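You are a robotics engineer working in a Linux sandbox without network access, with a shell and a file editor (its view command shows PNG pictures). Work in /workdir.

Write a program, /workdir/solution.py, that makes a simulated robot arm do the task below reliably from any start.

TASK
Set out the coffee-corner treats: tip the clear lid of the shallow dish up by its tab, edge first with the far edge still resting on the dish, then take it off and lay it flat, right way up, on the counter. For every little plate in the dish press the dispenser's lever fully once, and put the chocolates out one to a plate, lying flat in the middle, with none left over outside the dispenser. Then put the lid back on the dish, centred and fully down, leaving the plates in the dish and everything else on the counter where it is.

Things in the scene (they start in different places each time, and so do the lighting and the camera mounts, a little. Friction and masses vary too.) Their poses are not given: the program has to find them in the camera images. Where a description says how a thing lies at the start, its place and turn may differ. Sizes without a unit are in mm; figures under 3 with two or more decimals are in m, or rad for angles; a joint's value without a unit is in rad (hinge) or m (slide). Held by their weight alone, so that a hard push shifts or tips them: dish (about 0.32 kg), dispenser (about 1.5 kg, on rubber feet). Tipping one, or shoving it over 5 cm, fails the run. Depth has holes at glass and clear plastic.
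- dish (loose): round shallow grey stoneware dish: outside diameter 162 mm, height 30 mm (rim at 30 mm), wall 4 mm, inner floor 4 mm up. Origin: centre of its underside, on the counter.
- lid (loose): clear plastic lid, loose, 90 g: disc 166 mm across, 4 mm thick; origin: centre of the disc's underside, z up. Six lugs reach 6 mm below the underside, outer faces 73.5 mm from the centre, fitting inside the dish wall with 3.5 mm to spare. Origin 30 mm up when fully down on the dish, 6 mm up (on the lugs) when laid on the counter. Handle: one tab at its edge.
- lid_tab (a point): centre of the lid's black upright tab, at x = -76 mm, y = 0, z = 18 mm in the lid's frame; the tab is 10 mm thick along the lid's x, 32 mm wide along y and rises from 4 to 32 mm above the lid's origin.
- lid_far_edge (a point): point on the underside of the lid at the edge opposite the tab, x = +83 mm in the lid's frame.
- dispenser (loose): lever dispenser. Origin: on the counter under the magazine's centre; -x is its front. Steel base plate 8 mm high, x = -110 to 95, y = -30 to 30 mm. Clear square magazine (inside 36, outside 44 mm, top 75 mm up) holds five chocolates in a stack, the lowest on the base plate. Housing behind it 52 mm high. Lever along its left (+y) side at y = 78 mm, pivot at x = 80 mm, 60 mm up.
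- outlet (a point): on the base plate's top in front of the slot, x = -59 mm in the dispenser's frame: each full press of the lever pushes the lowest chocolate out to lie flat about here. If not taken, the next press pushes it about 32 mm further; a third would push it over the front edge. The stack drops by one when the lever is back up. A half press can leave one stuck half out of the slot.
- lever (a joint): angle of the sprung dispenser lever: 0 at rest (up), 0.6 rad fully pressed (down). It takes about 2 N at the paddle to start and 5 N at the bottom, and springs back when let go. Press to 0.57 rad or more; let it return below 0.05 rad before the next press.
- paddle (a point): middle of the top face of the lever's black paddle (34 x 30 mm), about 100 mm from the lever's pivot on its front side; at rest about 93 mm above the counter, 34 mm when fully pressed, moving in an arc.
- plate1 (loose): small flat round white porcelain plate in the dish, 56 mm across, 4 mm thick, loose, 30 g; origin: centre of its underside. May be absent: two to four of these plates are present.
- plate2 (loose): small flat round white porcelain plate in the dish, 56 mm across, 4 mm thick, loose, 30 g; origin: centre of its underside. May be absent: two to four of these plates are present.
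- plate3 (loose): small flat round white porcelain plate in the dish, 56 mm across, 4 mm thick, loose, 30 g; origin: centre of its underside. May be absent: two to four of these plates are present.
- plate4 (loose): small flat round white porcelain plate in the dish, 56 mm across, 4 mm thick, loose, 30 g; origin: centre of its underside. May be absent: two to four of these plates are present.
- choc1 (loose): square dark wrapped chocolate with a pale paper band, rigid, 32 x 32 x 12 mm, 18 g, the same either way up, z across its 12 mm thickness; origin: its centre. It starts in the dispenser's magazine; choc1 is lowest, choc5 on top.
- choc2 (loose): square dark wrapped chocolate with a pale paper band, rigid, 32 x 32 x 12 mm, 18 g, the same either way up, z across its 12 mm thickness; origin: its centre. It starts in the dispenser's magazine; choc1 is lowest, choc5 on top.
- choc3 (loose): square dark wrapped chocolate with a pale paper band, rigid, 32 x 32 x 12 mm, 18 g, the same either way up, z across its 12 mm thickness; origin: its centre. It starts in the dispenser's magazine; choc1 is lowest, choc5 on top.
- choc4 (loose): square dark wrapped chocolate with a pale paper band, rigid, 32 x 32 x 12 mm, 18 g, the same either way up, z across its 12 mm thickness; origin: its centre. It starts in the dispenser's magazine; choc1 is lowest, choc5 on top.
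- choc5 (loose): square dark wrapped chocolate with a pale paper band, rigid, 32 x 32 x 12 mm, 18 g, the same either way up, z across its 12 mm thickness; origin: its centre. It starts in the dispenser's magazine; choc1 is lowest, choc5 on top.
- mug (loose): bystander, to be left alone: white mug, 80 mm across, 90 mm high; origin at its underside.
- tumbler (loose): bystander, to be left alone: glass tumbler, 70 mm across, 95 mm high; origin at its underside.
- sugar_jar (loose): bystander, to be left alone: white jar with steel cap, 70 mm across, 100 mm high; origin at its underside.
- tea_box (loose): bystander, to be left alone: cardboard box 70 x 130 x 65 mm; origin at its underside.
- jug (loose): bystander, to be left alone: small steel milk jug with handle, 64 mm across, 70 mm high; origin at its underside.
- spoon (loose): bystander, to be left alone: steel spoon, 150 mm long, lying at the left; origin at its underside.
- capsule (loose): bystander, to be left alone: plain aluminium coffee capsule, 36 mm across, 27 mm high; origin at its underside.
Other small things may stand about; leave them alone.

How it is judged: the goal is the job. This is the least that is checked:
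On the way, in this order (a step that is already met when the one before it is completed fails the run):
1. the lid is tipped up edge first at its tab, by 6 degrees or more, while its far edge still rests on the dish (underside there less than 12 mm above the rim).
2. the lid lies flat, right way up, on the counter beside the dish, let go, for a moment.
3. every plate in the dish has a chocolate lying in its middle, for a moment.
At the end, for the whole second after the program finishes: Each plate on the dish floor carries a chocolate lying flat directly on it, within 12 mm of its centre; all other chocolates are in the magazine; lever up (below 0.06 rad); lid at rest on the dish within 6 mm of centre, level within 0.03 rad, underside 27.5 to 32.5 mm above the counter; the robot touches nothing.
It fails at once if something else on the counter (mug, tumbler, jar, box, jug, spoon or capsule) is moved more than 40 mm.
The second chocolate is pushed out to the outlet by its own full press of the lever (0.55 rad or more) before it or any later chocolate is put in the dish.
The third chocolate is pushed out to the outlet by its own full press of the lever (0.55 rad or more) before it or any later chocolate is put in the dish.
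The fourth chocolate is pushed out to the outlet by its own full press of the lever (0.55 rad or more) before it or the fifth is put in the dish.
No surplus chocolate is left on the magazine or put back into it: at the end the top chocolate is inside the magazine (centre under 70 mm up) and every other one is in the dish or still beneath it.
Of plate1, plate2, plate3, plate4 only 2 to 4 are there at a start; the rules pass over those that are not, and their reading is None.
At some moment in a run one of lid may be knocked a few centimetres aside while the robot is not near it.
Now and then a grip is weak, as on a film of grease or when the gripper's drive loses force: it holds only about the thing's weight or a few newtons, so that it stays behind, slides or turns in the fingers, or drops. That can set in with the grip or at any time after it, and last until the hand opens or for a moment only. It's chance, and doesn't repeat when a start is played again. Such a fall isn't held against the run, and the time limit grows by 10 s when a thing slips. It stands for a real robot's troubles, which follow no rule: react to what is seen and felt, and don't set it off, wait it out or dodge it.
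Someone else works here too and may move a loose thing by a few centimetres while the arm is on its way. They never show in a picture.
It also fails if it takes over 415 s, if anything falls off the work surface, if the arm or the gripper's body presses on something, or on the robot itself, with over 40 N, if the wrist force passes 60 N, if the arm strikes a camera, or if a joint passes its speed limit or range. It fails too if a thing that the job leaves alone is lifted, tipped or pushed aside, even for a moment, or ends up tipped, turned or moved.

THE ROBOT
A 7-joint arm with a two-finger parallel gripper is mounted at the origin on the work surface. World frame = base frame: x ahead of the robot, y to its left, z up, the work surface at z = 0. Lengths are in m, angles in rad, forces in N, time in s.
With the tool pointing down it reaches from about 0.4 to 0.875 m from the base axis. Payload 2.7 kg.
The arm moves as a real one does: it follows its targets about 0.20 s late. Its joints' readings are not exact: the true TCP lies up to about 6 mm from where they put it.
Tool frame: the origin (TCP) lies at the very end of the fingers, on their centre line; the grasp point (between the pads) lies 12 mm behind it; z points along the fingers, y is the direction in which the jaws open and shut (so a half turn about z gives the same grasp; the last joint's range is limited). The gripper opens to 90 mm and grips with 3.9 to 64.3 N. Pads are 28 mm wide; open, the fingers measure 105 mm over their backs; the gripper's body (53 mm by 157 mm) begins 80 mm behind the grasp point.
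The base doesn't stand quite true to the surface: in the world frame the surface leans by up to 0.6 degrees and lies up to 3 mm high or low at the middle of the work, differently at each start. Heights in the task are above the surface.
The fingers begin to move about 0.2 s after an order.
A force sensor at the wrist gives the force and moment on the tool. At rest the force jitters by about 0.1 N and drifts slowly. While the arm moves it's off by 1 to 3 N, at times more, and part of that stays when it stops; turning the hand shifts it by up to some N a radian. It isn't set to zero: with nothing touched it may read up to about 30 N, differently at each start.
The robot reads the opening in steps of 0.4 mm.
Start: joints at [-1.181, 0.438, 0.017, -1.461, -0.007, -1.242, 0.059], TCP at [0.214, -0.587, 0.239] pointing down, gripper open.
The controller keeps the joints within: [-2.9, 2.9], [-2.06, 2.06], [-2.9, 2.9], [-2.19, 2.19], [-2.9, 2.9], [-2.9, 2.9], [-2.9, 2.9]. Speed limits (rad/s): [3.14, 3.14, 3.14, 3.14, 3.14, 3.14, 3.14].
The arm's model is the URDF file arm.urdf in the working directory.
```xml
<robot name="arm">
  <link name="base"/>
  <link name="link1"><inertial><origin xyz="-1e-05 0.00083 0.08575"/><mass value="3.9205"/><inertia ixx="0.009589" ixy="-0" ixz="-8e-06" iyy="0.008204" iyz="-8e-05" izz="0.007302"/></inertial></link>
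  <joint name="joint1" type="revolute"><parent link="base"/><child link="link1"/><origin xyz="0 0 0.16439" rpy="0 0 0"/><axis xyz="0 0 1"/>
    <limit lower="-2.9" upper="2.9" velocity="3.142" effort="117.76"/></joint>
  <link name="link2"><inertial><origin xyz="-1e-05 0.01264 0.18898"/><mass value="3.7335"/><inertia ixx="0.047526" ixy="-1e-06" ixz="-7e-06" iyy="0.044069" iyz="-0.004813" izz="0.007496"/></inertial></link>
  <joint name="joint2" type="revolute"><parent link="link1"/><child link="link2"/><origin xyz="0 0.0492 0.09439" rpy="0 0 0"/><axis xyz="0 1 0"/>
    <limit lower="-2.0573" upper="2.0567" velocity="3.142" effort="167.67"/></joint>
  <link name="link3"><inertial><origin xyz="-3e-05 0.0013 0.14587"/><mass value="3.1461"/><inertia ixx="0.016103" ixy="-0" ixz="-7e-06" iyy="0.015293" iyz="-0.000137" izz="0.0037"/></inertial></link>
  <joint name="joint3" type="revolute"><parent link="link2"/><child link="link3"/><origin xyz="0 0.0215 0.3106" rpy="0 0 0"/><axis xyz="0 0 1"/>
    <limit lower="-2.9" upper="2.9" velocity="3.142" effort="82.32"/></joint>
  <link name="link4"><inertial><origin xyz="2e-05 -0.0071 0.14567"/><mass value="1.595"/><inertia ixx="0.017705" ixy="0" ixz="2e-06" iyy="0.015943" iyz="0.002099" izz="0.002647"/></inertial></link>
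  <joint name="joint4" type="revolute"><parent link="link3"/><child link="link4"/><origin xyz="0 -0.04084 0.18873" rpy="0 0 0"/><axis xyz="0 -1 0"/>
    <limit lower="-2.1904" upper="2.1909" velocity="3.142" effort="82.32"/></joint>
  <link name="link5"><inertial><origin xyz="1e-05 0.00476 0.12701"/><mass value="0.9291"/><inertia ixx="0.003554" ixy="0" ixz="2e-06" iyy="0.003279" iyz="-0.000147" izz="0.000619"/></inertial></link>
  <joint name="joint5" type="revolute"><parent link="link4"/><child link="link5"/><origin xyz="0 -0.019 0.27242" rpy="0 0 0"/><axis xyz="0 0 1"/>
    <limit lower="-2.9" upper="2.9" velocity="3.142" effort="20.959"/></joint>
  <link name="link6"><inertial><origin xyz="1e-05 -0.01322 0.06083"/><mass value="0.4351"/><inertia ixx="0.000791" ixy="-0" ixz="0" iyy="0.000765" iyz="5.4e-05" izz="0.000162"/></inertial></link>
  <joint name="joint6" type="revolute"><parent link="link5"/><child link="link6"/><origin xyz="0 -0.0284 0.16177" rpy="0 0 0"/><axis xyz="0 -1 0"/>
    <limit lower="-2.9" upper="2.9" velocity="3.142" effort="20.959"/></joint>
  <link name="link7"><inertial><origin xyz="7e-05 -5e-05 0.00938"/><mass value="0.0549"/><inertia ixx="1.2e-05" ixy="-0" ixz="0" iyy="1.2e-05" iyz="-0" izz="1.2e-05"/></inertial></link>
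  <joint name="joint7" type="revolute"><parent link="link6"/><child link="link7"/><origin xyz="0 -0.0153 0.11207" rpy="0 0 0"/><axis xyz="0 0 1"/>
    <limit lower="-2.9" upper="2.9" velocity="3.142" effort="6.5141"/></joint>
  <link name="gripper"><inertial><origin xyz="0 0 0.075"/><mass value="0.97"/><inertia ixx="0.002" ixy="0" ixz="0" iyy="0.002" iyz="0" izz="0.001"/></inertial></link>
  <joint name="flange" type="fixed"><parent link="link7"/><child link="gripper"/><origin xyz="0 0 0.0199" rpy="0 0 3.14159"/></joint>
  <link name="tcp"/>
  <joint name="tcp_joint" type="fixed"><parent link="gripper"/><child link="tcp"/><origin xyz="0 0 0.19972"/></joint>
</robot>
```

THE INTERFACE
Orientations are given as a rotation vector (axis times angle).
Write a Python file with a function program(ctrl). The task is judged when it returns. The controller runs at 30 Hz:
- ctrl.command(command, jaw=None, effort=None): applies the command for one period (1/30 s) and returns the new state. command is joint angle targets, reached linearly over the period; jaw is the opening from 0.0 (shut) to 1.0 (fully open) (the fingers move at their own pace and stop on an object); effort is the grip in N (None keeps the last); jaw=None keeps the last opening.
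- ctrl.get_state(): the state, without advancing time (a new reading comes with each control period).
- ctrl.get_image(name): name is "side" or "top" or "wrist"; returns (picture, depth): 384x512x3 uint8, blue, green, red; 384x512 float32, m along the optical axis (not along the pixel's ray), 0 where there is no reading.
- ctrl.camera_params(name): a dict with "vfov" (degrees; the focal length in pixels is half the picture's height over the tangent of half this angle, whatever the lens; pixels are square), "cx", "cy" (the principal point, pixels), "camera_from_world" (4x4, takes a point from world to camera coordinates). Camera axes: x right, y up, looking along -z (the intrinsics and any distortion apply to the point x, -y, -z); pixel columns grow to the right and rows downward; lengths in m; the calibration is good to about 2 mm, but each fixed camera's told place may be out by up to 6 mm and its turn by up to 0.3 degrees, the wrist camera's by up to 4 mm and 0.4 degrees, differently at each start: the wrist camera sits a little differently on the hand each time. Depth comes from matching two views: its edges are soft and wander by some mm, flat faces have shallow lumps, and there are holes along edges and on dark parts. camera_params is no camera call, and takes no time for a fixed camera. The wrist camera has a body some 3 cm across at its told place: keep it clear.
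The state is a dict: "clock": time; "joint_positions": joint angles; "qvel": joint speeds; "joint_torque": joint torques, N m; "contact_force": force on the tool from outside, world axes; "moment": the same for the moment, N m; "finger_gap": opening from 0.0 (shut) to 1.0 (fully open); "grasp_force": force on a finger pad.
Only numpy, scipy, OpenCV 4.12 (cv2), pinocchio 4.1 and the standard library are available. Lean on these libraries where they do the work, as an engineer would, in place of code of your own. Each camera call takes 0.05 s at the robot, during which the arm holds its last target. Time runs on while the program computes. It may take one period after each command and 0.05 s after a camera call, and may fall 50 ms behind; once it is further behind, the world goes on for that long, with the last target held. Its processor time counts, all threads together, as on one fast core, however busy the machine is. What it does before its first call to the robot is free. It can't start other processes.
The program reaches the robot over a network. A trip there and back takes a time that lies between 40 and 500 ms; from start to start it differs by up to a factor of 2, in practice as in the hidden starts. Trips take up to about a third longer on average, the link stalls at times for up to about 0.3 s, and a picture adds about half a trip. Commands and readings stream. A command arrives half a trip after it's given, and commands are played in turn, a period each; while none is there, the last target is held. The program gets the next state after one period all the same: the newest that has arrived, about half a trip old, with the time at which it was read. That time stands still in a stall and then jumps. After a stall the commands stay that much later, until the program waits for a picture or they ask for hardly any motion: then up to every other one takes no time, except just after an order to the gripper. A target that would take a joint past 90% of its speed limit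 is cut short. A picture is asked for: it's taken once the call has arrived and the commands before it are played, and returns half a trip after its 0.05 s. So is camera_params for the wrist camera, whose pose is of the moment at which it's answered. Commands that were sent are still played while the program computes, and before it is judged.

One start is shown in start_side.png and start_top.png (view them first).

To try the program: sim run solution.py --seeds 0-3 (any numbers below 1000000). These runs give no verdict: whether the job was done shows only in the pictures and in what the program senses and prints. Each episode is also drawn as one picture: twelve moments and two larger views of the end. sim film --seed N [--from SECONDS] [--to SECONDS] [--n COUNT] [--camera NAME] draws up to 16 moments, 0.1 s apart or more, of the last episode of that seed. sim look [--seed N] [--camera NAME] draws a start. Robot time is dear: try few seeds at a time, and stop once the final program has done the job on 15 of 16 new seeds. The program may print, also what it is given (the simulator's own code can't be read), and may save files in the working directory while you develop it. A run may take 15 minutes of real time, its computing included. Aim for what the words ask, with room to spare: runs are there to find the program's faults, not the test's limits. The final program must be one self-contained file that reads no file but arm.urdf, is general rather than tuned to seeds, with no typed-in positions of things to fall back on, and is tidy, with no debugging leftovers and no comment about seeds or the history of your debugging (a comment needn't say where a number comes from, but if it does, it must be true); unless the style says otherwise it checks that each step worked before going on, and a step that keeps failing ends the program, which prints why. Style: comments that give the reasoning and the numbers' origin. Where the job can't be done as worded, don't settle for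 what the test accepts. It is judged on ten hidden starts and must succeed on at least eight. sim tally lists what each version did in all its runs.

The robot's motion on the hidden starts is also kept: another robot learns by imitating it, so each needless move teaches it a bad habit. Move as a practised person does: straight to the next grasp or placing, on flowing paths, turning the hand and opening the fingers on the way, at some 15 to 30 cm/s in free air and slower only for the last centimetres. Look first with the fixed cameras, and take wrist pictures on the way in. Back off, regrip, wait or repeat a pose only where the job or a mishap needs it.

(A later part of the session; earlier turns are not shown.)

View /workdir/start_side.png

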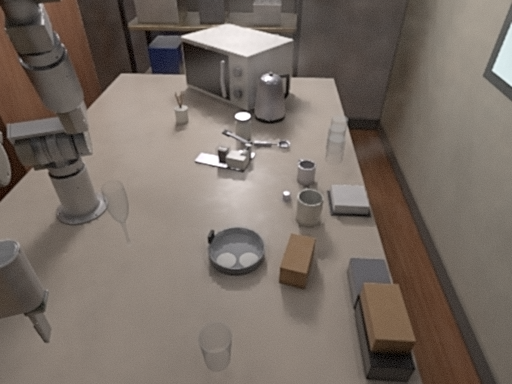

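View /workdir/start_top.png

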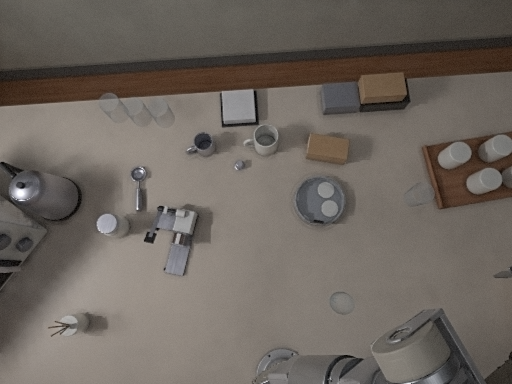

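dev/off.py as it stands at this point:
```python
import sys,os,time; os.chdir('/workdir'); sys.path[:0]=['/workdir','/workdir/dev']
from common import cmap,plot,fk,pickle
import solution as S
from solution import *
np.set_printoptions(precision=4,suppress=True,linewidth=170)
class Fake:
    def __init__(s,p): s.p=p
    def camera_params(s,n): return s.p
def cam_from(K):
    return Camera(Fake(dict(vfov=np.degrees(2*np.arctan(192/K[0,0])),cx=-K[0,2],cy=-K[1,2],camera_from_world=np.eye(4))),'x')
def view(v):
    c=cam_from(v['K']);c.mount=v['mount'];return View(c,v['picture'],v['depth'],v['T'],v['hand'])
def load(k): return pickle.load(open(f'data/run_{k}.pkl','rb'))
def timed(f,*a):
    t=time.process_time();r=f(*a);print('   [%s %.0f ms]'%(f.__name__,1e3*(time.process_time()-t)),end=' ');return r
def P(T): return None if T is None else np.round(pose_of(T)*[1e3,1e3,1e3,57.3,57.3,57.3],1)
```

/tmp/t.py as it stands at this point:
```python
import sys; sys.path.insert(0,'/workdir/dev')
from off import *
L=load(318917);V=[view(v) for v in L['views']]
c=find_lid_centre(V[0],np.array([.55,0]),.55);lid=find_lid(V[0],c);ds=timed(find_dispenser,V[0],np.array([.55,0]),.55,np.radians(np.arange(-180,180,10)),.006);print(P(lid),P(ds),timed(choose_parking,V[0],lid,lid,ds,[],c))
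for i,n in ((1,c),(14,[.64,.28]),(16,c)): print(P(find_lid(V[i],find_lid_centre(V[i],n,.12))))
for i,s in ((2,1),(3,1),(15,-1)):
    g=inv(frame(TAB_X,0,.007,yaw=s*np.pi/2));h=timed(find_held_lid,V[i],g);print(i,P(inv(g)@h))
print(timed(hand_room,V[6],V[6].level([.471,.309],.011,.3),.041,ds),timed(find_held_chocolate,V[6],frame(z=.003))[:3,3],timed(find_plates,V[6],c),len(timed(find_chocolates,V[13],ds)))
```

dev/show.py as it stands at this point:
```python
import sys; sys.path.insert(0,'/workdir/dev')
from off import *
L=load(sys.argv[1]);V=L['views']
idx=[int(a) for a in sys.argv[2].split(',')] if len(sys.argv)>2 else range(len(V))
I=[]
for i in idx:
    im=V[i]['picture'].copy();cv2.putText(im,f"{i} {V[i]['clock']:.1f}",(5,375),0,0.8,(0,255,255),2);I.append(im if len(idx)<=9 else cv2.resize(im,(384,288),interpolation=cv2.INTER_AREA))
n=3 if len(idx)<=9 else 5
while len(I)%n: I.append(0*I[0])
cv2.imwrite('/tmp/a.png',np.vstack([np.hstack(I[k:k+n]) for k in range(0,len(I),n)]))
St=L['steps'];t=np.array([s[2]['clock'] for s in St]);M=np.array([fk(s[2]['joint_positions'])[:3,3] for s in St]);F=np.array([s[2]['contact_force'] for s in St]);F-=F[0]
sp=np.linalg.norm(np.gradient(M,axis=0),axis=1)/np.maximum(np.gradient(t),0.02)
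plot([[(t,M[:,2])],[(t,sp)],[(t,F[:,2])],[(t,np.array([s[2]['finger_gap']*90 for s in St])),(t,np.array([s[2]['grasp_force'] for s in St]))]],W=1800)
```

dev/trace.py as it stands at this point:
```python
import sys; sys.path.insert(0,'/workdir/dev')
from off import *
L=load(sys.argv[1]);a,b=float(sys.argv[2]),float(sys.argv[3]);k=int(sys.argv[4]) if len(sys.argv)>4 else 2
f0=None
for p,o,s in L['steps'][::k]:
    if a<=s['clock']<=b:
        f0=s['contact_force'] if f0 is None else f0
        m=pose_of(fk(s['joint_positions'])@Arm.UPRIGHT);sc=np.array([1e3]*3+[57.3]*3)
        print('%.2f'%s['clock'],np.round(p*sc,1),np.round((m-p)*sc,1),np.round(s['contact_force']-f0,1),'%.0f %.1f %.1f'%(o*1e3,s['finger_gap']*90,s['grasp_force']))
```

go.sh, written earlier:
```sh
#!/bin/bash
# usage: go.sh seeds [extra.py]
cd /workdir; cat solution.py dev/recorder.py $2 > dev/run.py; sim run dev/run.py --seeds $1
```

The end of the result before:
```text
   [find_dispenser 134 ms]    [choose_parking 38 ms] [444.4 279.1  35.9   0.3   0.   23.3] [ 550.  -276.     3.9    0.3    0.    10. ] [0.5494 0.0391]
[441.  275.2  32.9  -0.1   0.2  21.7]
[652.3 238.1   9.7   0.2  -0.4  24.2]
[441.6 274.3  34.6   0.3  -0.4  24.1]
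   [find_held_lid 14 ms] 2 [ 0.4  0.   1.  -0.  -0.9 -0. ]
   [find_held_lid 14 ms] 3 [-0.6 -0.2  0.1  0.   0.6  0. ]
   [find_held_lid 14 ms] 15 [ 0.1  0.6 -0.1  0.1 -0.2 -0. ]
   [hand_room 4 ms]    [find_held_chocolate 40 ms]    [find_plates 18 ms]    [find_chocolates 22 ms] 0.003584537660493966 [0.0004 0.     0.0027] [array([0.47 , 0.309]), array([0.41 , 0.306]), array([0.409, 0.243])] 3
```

```bash
cd /workdir; time dev/go.sh 1-4 > /tmp/o.txt; cat /tmp/o.txt
```

```text
seed 1: ran (41.78 s, 0.71 s of it while the program computed)
  peaks (forces smoothed over 0.04 s; joint_speed as a share of its limit): {'wrist_N': 11.76, 'joint_speed': 0.2}
  printed:
    mount error [-1.81  3.03  1.78]
       3.4 s  DBG lid [ 4.789e+02 -2.967e+02  2.940e+01 -1.000e-01  6.000e-01  1.920e+01]
       7.4 s  DBG held [ 0.1 -0.3 -0.6  0.3 -1.3  0. ]
       7.4 s  the lid is tipped by 11.7 degrees, far edge -1.1 mm from the rim
       9.9 s  DBG held [-0.3 -0.   0.6 -0.5  1.1 -0. ]
      12.1 s  DBG flat 0.4 5.8
      12.1 s  the lid lies on the counter
      15.3 s  DBG dispenser [ 4.48e+02  2.52e+02  5.00e-01 -2.00e-01  4.00e-01 -3.00e+00]
      15.3 s  DBG left 5 out []
      17.2 s  the lever is at its stop, with 9.1 N
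      19.3 s  DBG left 4 out []
      19.3 s  serving a chocolate: a chocolate has left the magazine but isn't at the outlet
      23.8 s  DBG plate [-13. -44.] []
      23.8 s  DBG plate [13. 43.] []
      23.8 s  DBG plate [ 44. -12.] []
      23.8 s  DBG plate [-43.  10.] []
      34.0 s  DBG plate [-13. -44.] []
      34.0 s  DBG plate [ 44. -12.] []
      34.0 s  DBG plate [-43.  10.] []
      34.0 s  DBG plate [14. 42.] []
    Stopped: a dropped chocolate can't be found.
    log 310437
seed 2: ran (88.48 s, 0.9 s of it while the program computed)
  peaks (forces smoothed over 0.04 s; joint_speed as a share of its limit): {'wrist_N': 14.16, 'joint_speed': 0.69}; upsets: ['lid knocked at 50.4 s']
  printed:
    mount error [-3.25 -0.48  0.72]
       5.7 s  DBG lid [ 3.875e+02  3.015e+02  3.080e+01  1.000e-01 -4.000e-01 -3.180e+01]
       9.8 s  DBG held [-0.2 -1.1  1.3 -0.  -0.2 -0. ]
       9.8 s  the lid is tipped by 11.9 degrees, far edge -1.0 mm from the rim
      12.2 s  DBG held [-0.2 -0.1 -0.5 -0.   0.2 -0. ]
      14.4 s  DBG flat 0.7 5.6
      14.4 s  the lid lies on the counter
      17.5 s  DBG dispenser [ 4.87e+02 -3.36e+02 -2.80e+00 -0.00e+00  1.00e-01 -1.70e+01]
      17.5 s  DBG left 5 out []
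      19.3 s  the lever is at its stop, with 8.2 N
      21.5 s  DBG left 4 out [array([-59.1,  -2.3,  13.4])]
      21.5 s  DBG pick [ 4.299e+02 -3.210e+02  1.070e+01  3.000e-01 -8.000e-01 -1.063e+02] 0.0146
      27.3 s  DBG plate [-42. -12.] []
      27.3 s  DBG plate [43. 13.] []
      27.3 s  DBG plate [ 15. -44.] []
      27.3 s  DBG plate [-13.  42.] []
      27.3 s  DBG held [-0.1  0.   2.9] 0.5
      32.9 s  DBG dispenser [ 4.87e+02 -3.36e+02 -2.90e+00 -0.00e+00  1.00e-01 -1.70e+01]
      32.9 s  DBG left 4 out []
      34.8 s  the lever is at its stop, with 9.7 N
      36.8 s  DBG left 3 out [array([-59.1,  -2.3,  13.4])]
      36.8 s  DBG pick [ 4.299e+02 -3.209e+02  1.060e+01  4.000e-01 -4.000e-01 -1.058e+02] 0.0146
      42.6 s  DBG plate [-42. -12.] []
      42.6 s  DBG plate [43. 13.] [array([-0.3,  0.3, 14.2])]
      42.6 s  DBG plate [-13.  42.] []
      42.6 s  DBG plate [ 15. -44.] []
      42.6 s  DBG held [0.1 0.  3. ] -0.8
      48.0 s  DBG dispenser [ 4.87e+02 -3.36e+02 -3.00e+00  0.00e+00  1.00e-01 -1.70e+01]
      48.0 s  DBG left 3 out []
      49.9 s  the lever is at its stop, with 10.5 N
      52.0 s  DBG left 2 out [array([-58.9,  -2.4,  13.3])]
      52.0 s  DBG pick [ 4.30e+02 -3.21e+02  1.05e+01  4.00e-01 -2.00e-01  7.47e+01] 0.0145
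      57.7 s  DBG plate [-42. -12.] []
      57.7 s  DBG plate [ 15. -44.] [array([-0.6, -0.2, 14.2])]
      57.7 s  DBG plate [43. 13.] [array([-0.4,  0.5, 14.2])]
      57.7 s  DBG plate [-13.  42.] []
      57.7 s  DBG held [-0.   0.   3.2] 0.3
      63.3 s  DBG dispenser [ 4.87e+02 -3.36e+02 -2.90e+00  0.00e+00  1.00e-01 -1.70e+01]
      63.3 s  DBG left 2 out []
      65.2 s  the lever is at its stop, with 10.8 N
      67.2 s  DBG left 1 out [array([-59.1,  -2.6,  13.3])]
      67.2 s  DBG pick [ 4.297e+02 -3.212e+02  1.050e+01  1.000e-01 -5.000e-01 -1.041e+02] 0.0145
      73.1 s  DBG plate [-42. -12.] []
      73.1 s  DBG plate [ 15. -44.] [array([-1.1, -0. , 14.2])]
      73.1 s  DBG plate [-13.  42.] [array([-0.8, -1.4, 14.2])]
      73.1 s  DBG plate [43. 13.] [array([-0.5,  0.4, 14.3])]
      73.1 s  DBG held [0.8 0.  3.2] -0.1
      76.5 s  DBG plate [-42. -12.] [array([-0.4, -0.4, 14.2])]
      76.5 s  DBG plate [-13.  42.] [array([-1.1, -1.6, 14.1])]
      76.5 s  DBG plate [43. 13.] [array([-0.4,  0.3, 14.3])]
      76.5 s  DBG plate [ 15. -44.] [array([-1.1,  0.1, 14.2])]
      78.7 s  DBG lid [ 5.568e+02  1.038e+02  5.700e+00  1.000e-01 -3.000e-01 -3.230e+01]
      84.1 s  DBG held [ 0.3 -0.6 -0.2 -0.2 -0.2 -0. ]
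      87.0 s  DBG lid [ 3.852e+02  2.990e+02  3.140e+01  1.000e-01 -4.000e-01 -3.280e+01]
      87.0 s  the lid is 1.1 mm off centre and 29.8 mm up
      87.0 s  done: 4 chocolates served and the lid back on
    log 309423
seed 3: ran (89.83 s, 0.89 s of it while the program computed)
  peaks (forces smoothed over 0.04 s; joint_speed as a share of its limit): {'wrist_N': 32.0, 'joint_speed': 0.52}; upsets: ['lid knocked at 41.6 s']
  printed:
    mount error [-0.14  0.08  2.13]
       3.6 s  DBG lid [ 5.445e+02 -3.213e+02  2.540e+01  1.000e-01 -5.000e-01 -9.000e-01]
       7.6 s  DBG held [ 0.3 -0.8  0.4 -0.2 -1.  -0. ]
       7.6 s  the lid is tipped by 10.8 degrees, far edge -0.6 mm from the rim
      10.2 s  DBG held [-1.   0.1  2.6 -0.1  2.2  0. ]
      12.4 s  DBG flat 13.9 45.7
      12.4 s  taking the lid off: the lid doesn't lie flat there
      14.1 s  DBG lid [ 5.549e+02 -1.063e+02  3.500e+00  0.000e+00 -7.000e-01 -3.000e-01]
      18.1 s  DBG held [ 0.   0.4 -0.5  0.1 -0.4 -0. ]
      20.3 s  DBG flat 0.9 6.6
      20.3 s  the lid lies on the counter
      22.8 s  DBG dispenser [ 5.38e+02  1.08e+02 -3.00e+00  1.00e-01 -5.00e-01 -1.30e+01]
      22.8 s  DBG left 5 out []
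      24.7 s  the lever is at its stop, with 11.0 N
      26.7 s  DBG left 4 out [array([-58.6,  -0.9,  14.3])]
      26.7 s  DBG pick [ 4.805e+02  1.203e+02  1.090e+01  3.000e-01 -6.000e-01 -1.028e+02] 0.0144
      31.6 s  DBG plate [-27. -35.] []
      31.6 s  DBG plate [ 34. -30.] []
      31.6 s  DBG plate [-33.  30.] []
      31.6 s  DBG plate [30. 34.] []
      31.6 s  DBG held [-0.1  0.   3.2] -0.2
      37.2 s  DBG dispenser [ 5.38e+02  1.08e+02 -3.00e+00  1.00e-01 -5.00e-01 -1.30e+01]
      37.2 s  DBG left 4 out []
      39.2 s  the lever is at its stop, with 12.4 N
      41.2 s  DBG left 3 out [array([-58.9,  -0.7,  14.3])]
      41.2 s  DBG pick [ 4.803e+02  1.205e+02  1.080e+01  3.000e-01 -8.000e-01  7.830e+01] 0.0144
      46.1 s  DBG plate [-28. -34.] []
      46.1 s  DBG plate [ 34. -30.] [array([ 0.6, -0.6, 14.1])]
      46.1 s  DBG plate [-33.  30.] []
      46.1 s  DBG plate [30. 34.] []
      46.1 s  DBG held [0.4 0.  3.2] -0.1
      51.4 s  DBG dispenser [ 5.38e+02  1.08e+02 -3.00e+00  1.00e-01 -5.00e-01 -1.30e+01]
      51.4 s  DBG left 3 out []
      53.3 s  the lever is at its stop, with 12.7 N
      55.3 s  DBG left 2 out [array([-58.7,  -0.7,  14.5])]
      55.3 s  DBG pick [480.5 120.5  11.    0.9  -0.5  78.2] 0.0145
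      60.2 s  DBG plate [-28. -35.] []
      60.2 s  DBG plate [ 34. -30.] [array([ 0.7, -0.3, 14.1])]
      60.2 s  DBG plate [-33.  30.] []
      60.2 s  DBG plate [30. 34.] [array([ 0. ,  0.2, 14.1])]
      60.2 s  DBG held [0.1 0.  3.2] 0.1
      65.7 s  DBG dispenser [ 5.38e+02  1.08e+02 -2.90e+00  1.00e-01 -6.00e-01 -1.00e+01]
      65.7 s  DBG left 2 out []
      67.5 s  the lever is at its stop, with 11.2 N
      69.6 s  DBG left 1 out [array([-58.7,   2.5,  14.3])]
      69.6 s  DBG pick [ 480.5  120.6   10.9   -0.    -0.6 -103.1] 0.0144
      74.5 s  DBG plate [-28. -35.] [array([ 0.1, -1. , 14.1])]
      74.5 s  DBG plate [30. 34.] [array([-0.6,  0.3, 14.1])]
      74.5 s  DBG plate [ 34. -30.] [array([ 1. , -0.7, 14.1])]
      74.5 s  DBG plate [-33.  30.] []
      74.5 s  DBG held [0.5 0.  3.2] 0.0
      77.8 s  DBG plate [-28. -34.] [array([ 0.2, -1.1, 14.2])]
      77.8 s  DBG plate [30. 34.] [array([-0.4,  0. , 14. ])]
      77.8 s  DBG plate [ 34. -30.] [array([ 0.6, -0.7, 14. ])]
      77.8 s  DBG plate [-33.  30.] [array([-0. , -0.4, 13.9])]
      80.2 s  DBG lid [ 5.666e+02 -5.510e+01  2.400e+00 -1.000e-01 -7.000e-01  3.000e-01]
      85.4 s  DBG held [-0.8  1.  -0.3  0.   0.6 -0. ]
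      88.4 s  DBG lid [ 5.465e+02 -3.216e+02  2.580e+01  0.000e+00 -5.000e-01  6.000e-01]
      88.4 s  the lid is 2.3 mm off centre and 29.7 mm up
      88.4 s  done: 4 chocolates served and the lid back on
    log 313512
seed 4: ran (45.25 s, 0.77 s of it while the program computed)
  peaks (forces smoothed over 0.04 s; joint_speed as a share of its limit): {'wrist_N': 12.58, 'joint_speed': 0.21}
  printed:
    mount error [ 0.55  0.15 -1.87]
       6.0 s  DBG lid [ 5.757e+02  2.693e+02  3.180e+01 -4.000e-01  3.000e-01 -4.580e+01]
      10.1 s  DBG held [-0.5  0.2  0.9 -0.1  0.6 -0. ]
      10.1 s  the lid is tipped by 12.9 degrees, far edge -0.6 mm from the rim
      13.0 s  DBG held [-0.1  0.   0.2 -0.   0.1 -0. ]
      15.3 s  DBG flat 0.6 6.8
      15.3 s  the lid lies on the counter
      18.0 s  DBG dispenser [ 4.63e+02 -3.60e+02  4.00e+00 -2.00e-01  6.00e-01 -1.30e+01]
      18.0 s  DBG left 5 out []
      19.9 s  the lever is at its stop, with 8.2 N
      22.0 s  DBG left 4 out []
      22.0 s  serving a chocolate: a chocolate has left the magazine but isn't at the outlet
      26.9 s  DBG plate [  2. -45.] []
      26.9 s  DBG plate [-43.  -3.] []
      26.9 s  DBG plate [-2. 42.] []
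      37.0 s  DBG plate [  2. -44.] []
      37.0 s  DBG plate [-43.  -3.] []
      37.0 s  DBG plate [-2. 42.] []
    Stopped: a dropped chocolate can't be found.
    log 310059
seed 1 drawn, picture: /workdir/pics/film_18_1.png
seed 2 drawn, picture: /workdir/pics/film_18_2.png
seed 3 drawn, picture: /workdir/pics/film_18_3.png
seed 4 drawn, picture: /workdir/pics/film_18_4.png
4 run

real	2m30.394s
user	0m0.041s
sys	0m0.012s
```

```bash
cd /workdir; cat > /tmp/t.py <<'E'
import sys; sys.path.insert(0,'/workdir/dev')
from off import *
I=[];J=[]
for k,i in ((310437,6),(310059,6),(309423,6)):
    L=load(k);v=view(L['views'][i]);I.append(cv2.resize(L['views'][i]['picture'][100:260,190:350],None,fx=3.2,fy=3.2));J.append(cv2.resize(cmap(v.blueness,-.25,.1,v.solid)[100:260,190:350],None,fx=3.2,fy=3.2))
    m=v.solid&(np.abs(v.height-.02)<.002);print(np.percentile(v.blueness[m],[5,25,50,75,95]),np.percentile(v.brightness[m],[5,25,50,75,95]))
cv2.imwrite('/tmp/b.png',np.vstack([np.hstack(I),np.hstack(J)]))
E
python3 /tmp/t.py; python3 dev/show.py 313512 0,1,2,3,4,5; python3 dev/trace.py 313512 7.5 13 3
```

View /tmp/b.png

View /tmp/a.png

```text
[-0.0478  0.0072  0.0532  0.0838  0.089 ] [0.2941 0.4184 0.6646 0.8035 0.9529]
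[-0.2005 -0.0631 -0.0199  0.0573  0.066 ] [0.478  0.525  0.6725 0.9413 1.1604]
[-0.2331 -0.1205 -0.0588  0.0523  0.0618] [0.3928 0.4383 0.6571 0.9483 1.1216]
7.80 [ 473.  -320.2   64.3    0.3   11.8  -90.9] [-0.   0.  -0.1  0.   0.1 -0. ] [0. 0. 0.] 0 9.9 20.0
7.90 [ 472.7 -320.2   65.4    0.3   10.7  -90.9] [ 0.3 -0.  -1.2  0.   1.2 -0. ] [-0.1  0.1  0.1] 0 9.9 20.0
8.00 [ 471.9 -318.8   68.5    0.2    7.5  -90.9] [ 1.1 -1.4 -4.4  0.   4.3 -0. ] [-0.   0.1  0.1] 0 9.9 20.0
8.10 [ 470.8 -312.5   72.5    0.2    3.6  -90.9] [ 2.1 -7.7 -8.3  0.1  8.2 -0. ] [ 0.   0.1 -0. ] 0 9.9 20.0
8.20 [ 470.1 -299.2   75.     0.2    1.1  -90.8] [  3.8 -21.4 -11.4  -0.   10.5   0.2] [-2.1 -0.2 -0.6] 0 9.9 20.0
8.31 [ 469.8 -280.9   75.6    0.2    0.5  -90.8] [  4.4 -37.1 -12.5   0.    9.1   0.5] [-0.3  0.5 -1.9] 0 9.9 20.0
8.40 [ 469.6 -261.3   75.6    0.2    0.5  -90.8] [  3.7 -52.9 -10.    0.1   6.5   0.5] [-0.7 -0.7 -1.5] 0 9.9 20.0
8.50 [ 469.4 -241.7   75.6    0.2    0.5  -90.8] [  2.4 -64.5  -6.5   0.1   3.7   0.4] [ 0.3  1.2 -1.3] 0 9.9 20.0
8.60 [ 469.3 -222.1   75.6    0.2    0.5  -90.8] [  0.2 -73.   -4.    0.    2.    0.2] [-0.7  0.2 -1.1] 0 9.9 20.0
8.70 [ 469.1 -202.5   75.6    0.2    0.5  -90.8] [ -0.1 -76.4  -2.9   0.    1.1   0.1] [-0.5  0.5 -1.6] 0 9.9 20.0
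8.80 [ 468.9 -182.8   75.6    0.2    0.5  -90.8] [  0.4 -77.1  -2.5   0.    0.7   0.1] [-0.8  0.5 -1.8] 0 9.9 20.0
8.90 [ 468.8 -163.2   75.6    0.2    0.5  -90.8] [  0.4 -77.   -2.   -0.    0.5   0.1] [-0.2  0.  -2.1] 0 9.9 20.0
8.99 [ 468.6 -143.6   75.6    0.2    0.5  -90.8] [  0.6 -78.6  -1.8  -0.    0.4   0.1] [ 0.2  0.2 -1.5] 0 9.9 20.0
9.10 [ 468.5 -125.3   75.6    0.2    0.5  -90.8] [  0.7 -75.7  -1.7  -0.    0.4   0.1] [ 0.4  0.8 -1.8] 0 9.9 20.0
9.20 [ 468.4 -112.    75.6    0.2    0.5  -90.8] [  0.7 -69.4  -1.6  -0.    0.4   0.1] [-0.4  0.6 -1.4] 0 9.9 20.0
9.30 [ 468.3 -105.7   75.6    0.2    0.5  -90.8] [  0.6 -56.1  -1.6  -0.1   0.4   0.2] [-0.7  0.1 -1.1] 0 9.9 20.0
9.40 [ 468.3 -104.4   75.6    0.2    0.5  -90.8] [  0.5 -38.6  -1.6  -0.1   0.4   0.2] [-0.7  0.8 -1.3] 0 9.9 20.0
9.50 [ 468.3 -104.3   75.6    0.2    0.5  -90.8] [  0.2 -22.3  -1.5  -0.1   0.4   0.2] [-0.1  0.4 -1. ] 0 9.9 20.0
9.60 [ 468.3 -104.3   75.6    0.2    0.5  -90.8] [  0.1 -10.7  -1.3  -0.    0.3   0.2] [-0.6  1.1 -1.3] 0 9.9 20.0
9.70 [ 468.3 -104.3   75.6    0.2    0.5  -90.8] [ 0.  -4.5 -0.8 -0.   0.2  0.1] [-0.6  0.8 -1.6] 0 9.9 20.0
9.80 [ 468.3 -104.3   75.6    0.2    0.5  -90.8] [ 0.  -2.  -0.4 -0.   0.1  0.1] [-0.6  0.8 -1.6] 0 9.9 20.0
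10.22 [ 468.3 -104.3   75.4    0.2    0.5  -90.8] [-0.  -0.3  0.1 -0.   0.  -0. ] [-0.4  0.6 -1.6] 0 9.9 20.0
10.32 [ 468.3 -104.3   73.6    0.2    0.4  -90.8] [-0.1 -0.2  2.  -0.   0.1 -0. ] [-0.6  0.5 -1.7] 0 9.9 20.0
10.43 [ 468.4 -104.3   67.6    0.2    0.1  -90.8] [-0.2 -0.1  8.  -0.   0.4 -0. ] [-0.6  0.5 -1.7] 0 9.9 20.0
10.53 [ 468.7 -104.4   56.8    0.2   -0.4  -90.8] [-0.3 -0.  18.8 -0.   1.  -0. ] [-0.6  0.6 -1.7] 0 9.9 20.0
10.62 [ 468.9 -104.4   43.9    0.3   -1.1  -90.8] [-0.1  0.  31.2 -0.1  1.5 -0. ] [-0.5  0.4 -1.9] 0 9.9 20.0
10.72 [ 469.1 -104.4   32.4    0.3   -1.6  -90.8] [ 0.8  0.1 41.2 -0.1  1.5 -0. ] [-0.2  0.6 -1.3] 0 9.9 20.0
10.82 [ 469.2 -104.5   23.8    0.3   -1.8  -90.8] [ 1.6  0.4 43.5 -0.1  1.2 -0. ] [-0.7  1.2 -0.9] 0 9.9 20.0
10.93 [ 469.2 -104.5   17.7    0.3   -1.9  -90.8] [ 1.4  1.  38.8 -0.1  0.8  0.1] [-0.6  0.7 -1.3] 0 9.9 20.0
11.03 [ 469.2 -104.5   13.2    0.3   -1.9  -90.8] [ 1.3  1.6 31.9 -0.1  0.4  0.1] [-0.8  0.6 -1.5] 0 9.9 20.0
11.12 [ 469.2 -104.5    9.5    0.3   -1.9  -90.8] [ 1.2  2.  25.4 -0.   0.1  0.2] [-0.4  1.1 -2.3] 0 9.9 20.0
11.22 [ 469.2 -104.5    6.7    0.3   -1.9  -90.8] [ 1.2  2.3 19.6 -0.  -0.   0.2] [-0.7  0.8 -1.4] 0 9.9 20.0
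11.32 [ 469.2 -104.5    5.1    0.3   -1.9  -90.8] [ 0.9  1.9 14.3 -0.  -0.1  0.2] [-0.7  0.7 -2. ] 0 9.9 20.0
11.43 [ 469.2 -104.5    4.6    0.3   -1.9  -90.8] [ 0.6  1.1  9.  -0.  -0.   0.1] [-0.5  0.8 -1.7] 0 9.9 20.0
11.53 [ 469.2 -104.5    4.6    0.3   -1.9  -90.8] [ 0.3  0.6  5.4 -0.  -0.   0.1] [-0.6  0.7 -1.6] 0 9.9 20.0
11.62 [ 469.2 -104.5    4.6    0.3   -1.9  -90.8] [0.2 0.3 3.4 0.  0.  0. ] [-5.   3.5 27.6] 40 9.9 20.0
11.72 [ 469.2 -104.5    4.6    0.3   -1.9  -90.8] [ 0.6  0.1  3.4 -0.  -0.1  0. ] [-6.2  1.3 25.6] 40 9.9 20.0
11.82 [ 469.2 -104.5    4.6    0.3   -1.9  -90.8] [ 0.9  0.1  3.4 -0.  -0.1  0. ] [-7.3  1.3 25.6] 40 9.9 20.0
11.93 [ 469.2 -104.5    4.6    0.3   -1.9  -90.8] [ 1.2  0.   3.3 -0.  -0.2  0. ] [-7.7  1.6 31.4] 40 9.9 20.0
12.03 [ 469.2 -104.5    4.6    0.3   -1.9  -90.8] [ 1.9  0.   2.5 -0.  -0.3  0. ] [0.  0.3 0. ] 40 11.8 0.0
12.12 [ 469.2 -104.5    4.6    0.3   -1.9  -90.8] [ 1.1  0.1  1.  -0.  -0.2  0. ] [-3.3  0.7 12.7] 40 22.1 6.6
12.55 [ 469.2 -104.5    5.4    0.3   -1.9  -90.8] [ 0.9 -0.2 -0.  -0.  -0.1 -0. ] [-3.3  0.9 10.1] 40 40.1 5.3
12.65 [ 469.2 -104.4   11.2    0.3   -1.9  -90.8] [ 0.8 -0.2 -5.9 -0.  -0.1 -0. ] [-3.3  1.  10. ] 40 40.1 5.3
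12.75 [ 469.2 -103.3   25.9    0.3   -1.8  -90.8] [  0.9  -1.4 -20.6  -0.   -0.2  -0. ] [-3.3  0.9 10.1] 40 40.1 5.3
12.85 [469.2 -97.8  47.    0.2  -1.7 -90.8] [  0.9  -6.8 -41.7   0.   -0.3  -0. ] [-3.3  1.  10. ] 40 40.1 5.3
12.95 [469.1 -86.9  68.3   0.2  -1.3 -90.8] [  0.5 -17.6 -62.8   0.1  -0.6  -0. ] [ 1.5  0.7 -0.6] 40 40.1 0.2
```

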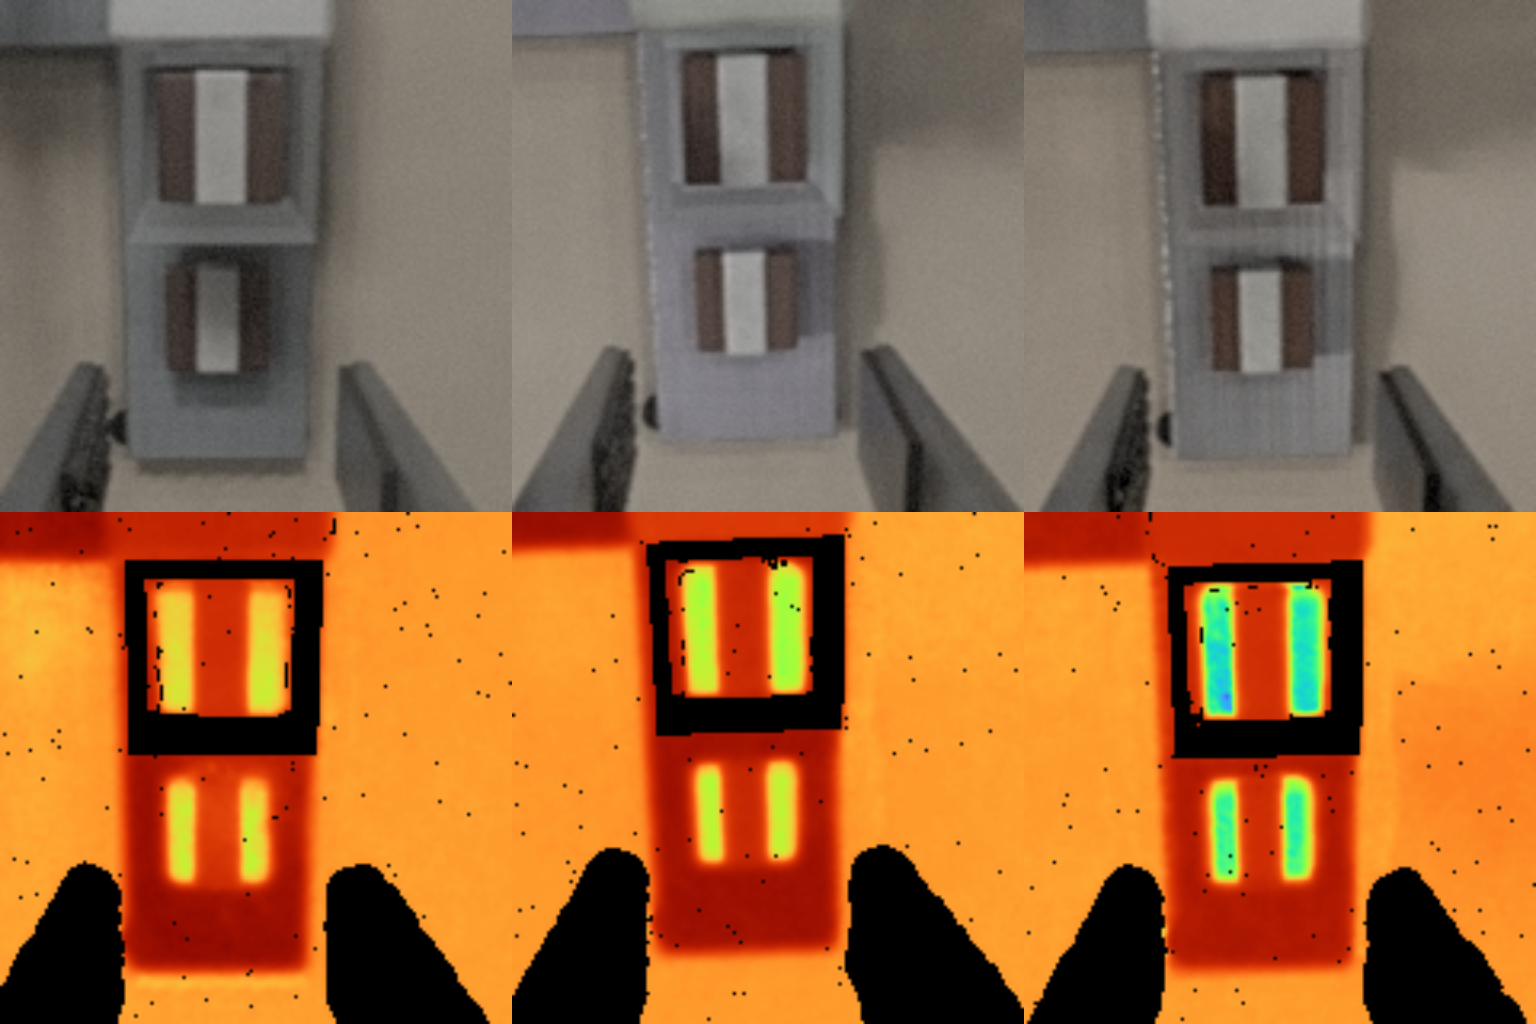

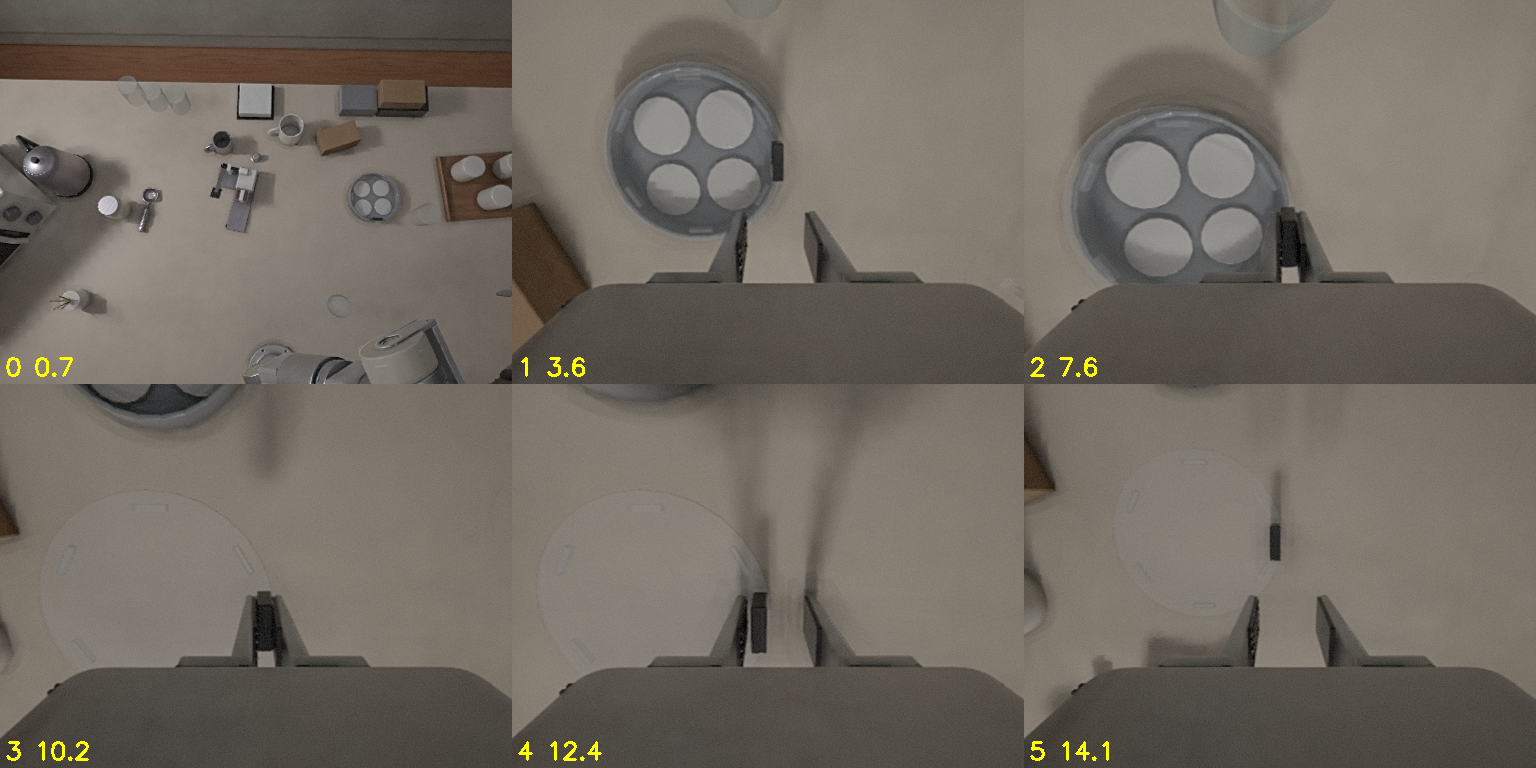

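```bash
cd /workdir; cat > /tmp/t.py <<'E'
import sys,glob; sys.path.insert(0,'/workdir/dev')
from off import *
rows=[]
for f in sorted(glob.glob('data/run_*.pkl')):
    L=pickle.load(open(f,'rb'));row=[]
    for i,r in enumerate(L['views'][1:],1):
        gap=L['steps'][r['i']-1][2]['finger_gap']*90;v=view(r)
        if abs(gap-10)<1.5:
            x,y,z=v.in_hand.reshape(-1,3).T*1e3
            m=(np.abs(y)<2.5)&(np.abs(x)<11)&(z>-5)&(z<45)
            A=np.c_[x[m],np.ones(m.sum())];c=np.linalg.lstsq(A,z[m],rcond=None)[0]
            m2=(np.abs(y)<2.5)&(x>10)&(x<25)&(z>3)&(z<18)
            print(f[-10:-4],i,'gap %.1f'%gap,m.sum(),np.percentile(z[m],[10,50,90]),'slope %.1f'%np.degrees(c[0]),'front',m2.sum(),np.median(x[m2]))
        if abs(gap-50)<2 and abs(v.height_of(v.hand[:3,3])-.095)<.004:
            b,g,rr=cv2.split(cv2.GaussianBlur(r['picture'].astype(np.float32),(0,0),.8));red=(rr-g)/(rr+g);red-=np.median(red[v.solid&(np.abs(v.height)<.003)])
            m=v.solid&(np.abs(v.height-.02)<.002)&(apart(v.points,v.hand[:3,3])<.025)
            print('      choc',m.sum(),'blue',np.percentile(v.blueness[m],[10,30,90]),'red',np.percentile(red[m],[10,70,90]),'bright',np.percentile(v.brightness[m],[20,90]))
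E
python3 /tmp/t.py
```

```text
309423 2 gap 9.9 240 [24.3416 25.1076 25.7279] slope 0.3 front 64 15.247335
309423 3 gap 9.9 236 [24.3671 25.1267 26.0036] slope 0.7 front 59 15.09426
      choc 936 blue [-0.1154 -0.0924  0.0601] red [-0.0316  0.0775  0.0941] bright [0.413  1.1186]
      choc 936 blue [-0.1158 -0.0888  0.0597] red [-0.0306  0.0764  0.0942] bright [0.405  1.1077]
      choc 933 blue [-0.1153 -0.0912  0.0604] red [-0.0313  0.0793  0.0964] bright [0.3992 1.1112]
      choc 914 blue [-0.1164 -0.0859  0.0603] red [-0.0307  0.0756  0.0955] bright [0.3905 1.1344]
309423 19 gap 9.9 256 [24.0876 24.8862 25.6908] slope 0.3 front 61 15.553875
310059 2 gap 9.9 233 [24.2113 25.005  25.7529] slope -0.2 front 54 16.163887
310059 3 gap 9.9 210 [24.4409 25.1494 25.9142] slope 0.0 front 58 15.8838
      choc 912 blue [-0.0583 -0.0393  0.0646] red [-0.0265  0.0495  0.06  ] bright [0.5083 1.1571]
310437 2 gap 9.9 240 [24.5745 25.2412 25.8999] slope 0.5 front 52 16.061554
310437 3 gap 9.9 212 [24.596  25.2284 25.9877] slope 0.0 front 58 16.053675
      choc 994 blue [-0.0476 -0.0278  0.054 ] red [-0.0213  0.0345  0.0487] bright [0.3325 0.8897]
313512 2 gap 9.9 264 [24.7844 25.5688 26.3748] slope 0.1 front 71 16.346542
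313512 3 gap 9.9 265 [24.7774 25.5611 26.2102] slope -0.1 front 65 16.378344
313512 6 gap 9.9 269 [23.6243 24.3027 25.0804] slope -0.8 front 69 14.798951
      choc 984 blue [-0.1246 -0.0978  0.0626] red [-0.0271  0.0856  0.1007] bright [0.4153 1.1617]
      choc 978 blue [-0.1237 -0.0977  0.0621] red [-0.0266  0.0868  0.1   ] bright [0.4224 1.1615]
      choc 961 blue [-0.1252 -0.1019  0.062 ] red [-0.0266  0.0877  0.1018] bright [0.4112 1.1499]
      choc 975 blue [-0.1288 -0.1019  0.0618] red [-0.0266  0.0893  0.1049] bright [0.3786 1.1245]
313512 22 gap 9.9 213 [22.4058 23.1149 23.8529] slope 0.3 front 65 14.556751
318917 2 gap 10.3 251 [24.537  25.2699 25.987 ] slope 0.4 front 64 15.5713
318917 3 gap 9.9 239 [24.4146 25.2043 25.9262] slope -0.4 front 66 15.4021
      choc 936 blue [-0.1102 -0.0856  0.0629] red [-0.0284  0.0747  0.0893] bright [0.3659 1.1715]
      choc 917 blue [-0.1469 -0.1127  0.0627] red [-0.0284  0.0888  0.1082] bright [0.3584 1.1519]
      choc 926 blue [-0.1067 -0.0814  0.062 ] red [-0.0283  0.0723  0.0861] bright [0.3808 1.1619]
318917 15 gap 9.9 256 [24.0758 24.8588 25.6155] slope -0.3 front 61 15.62419
```

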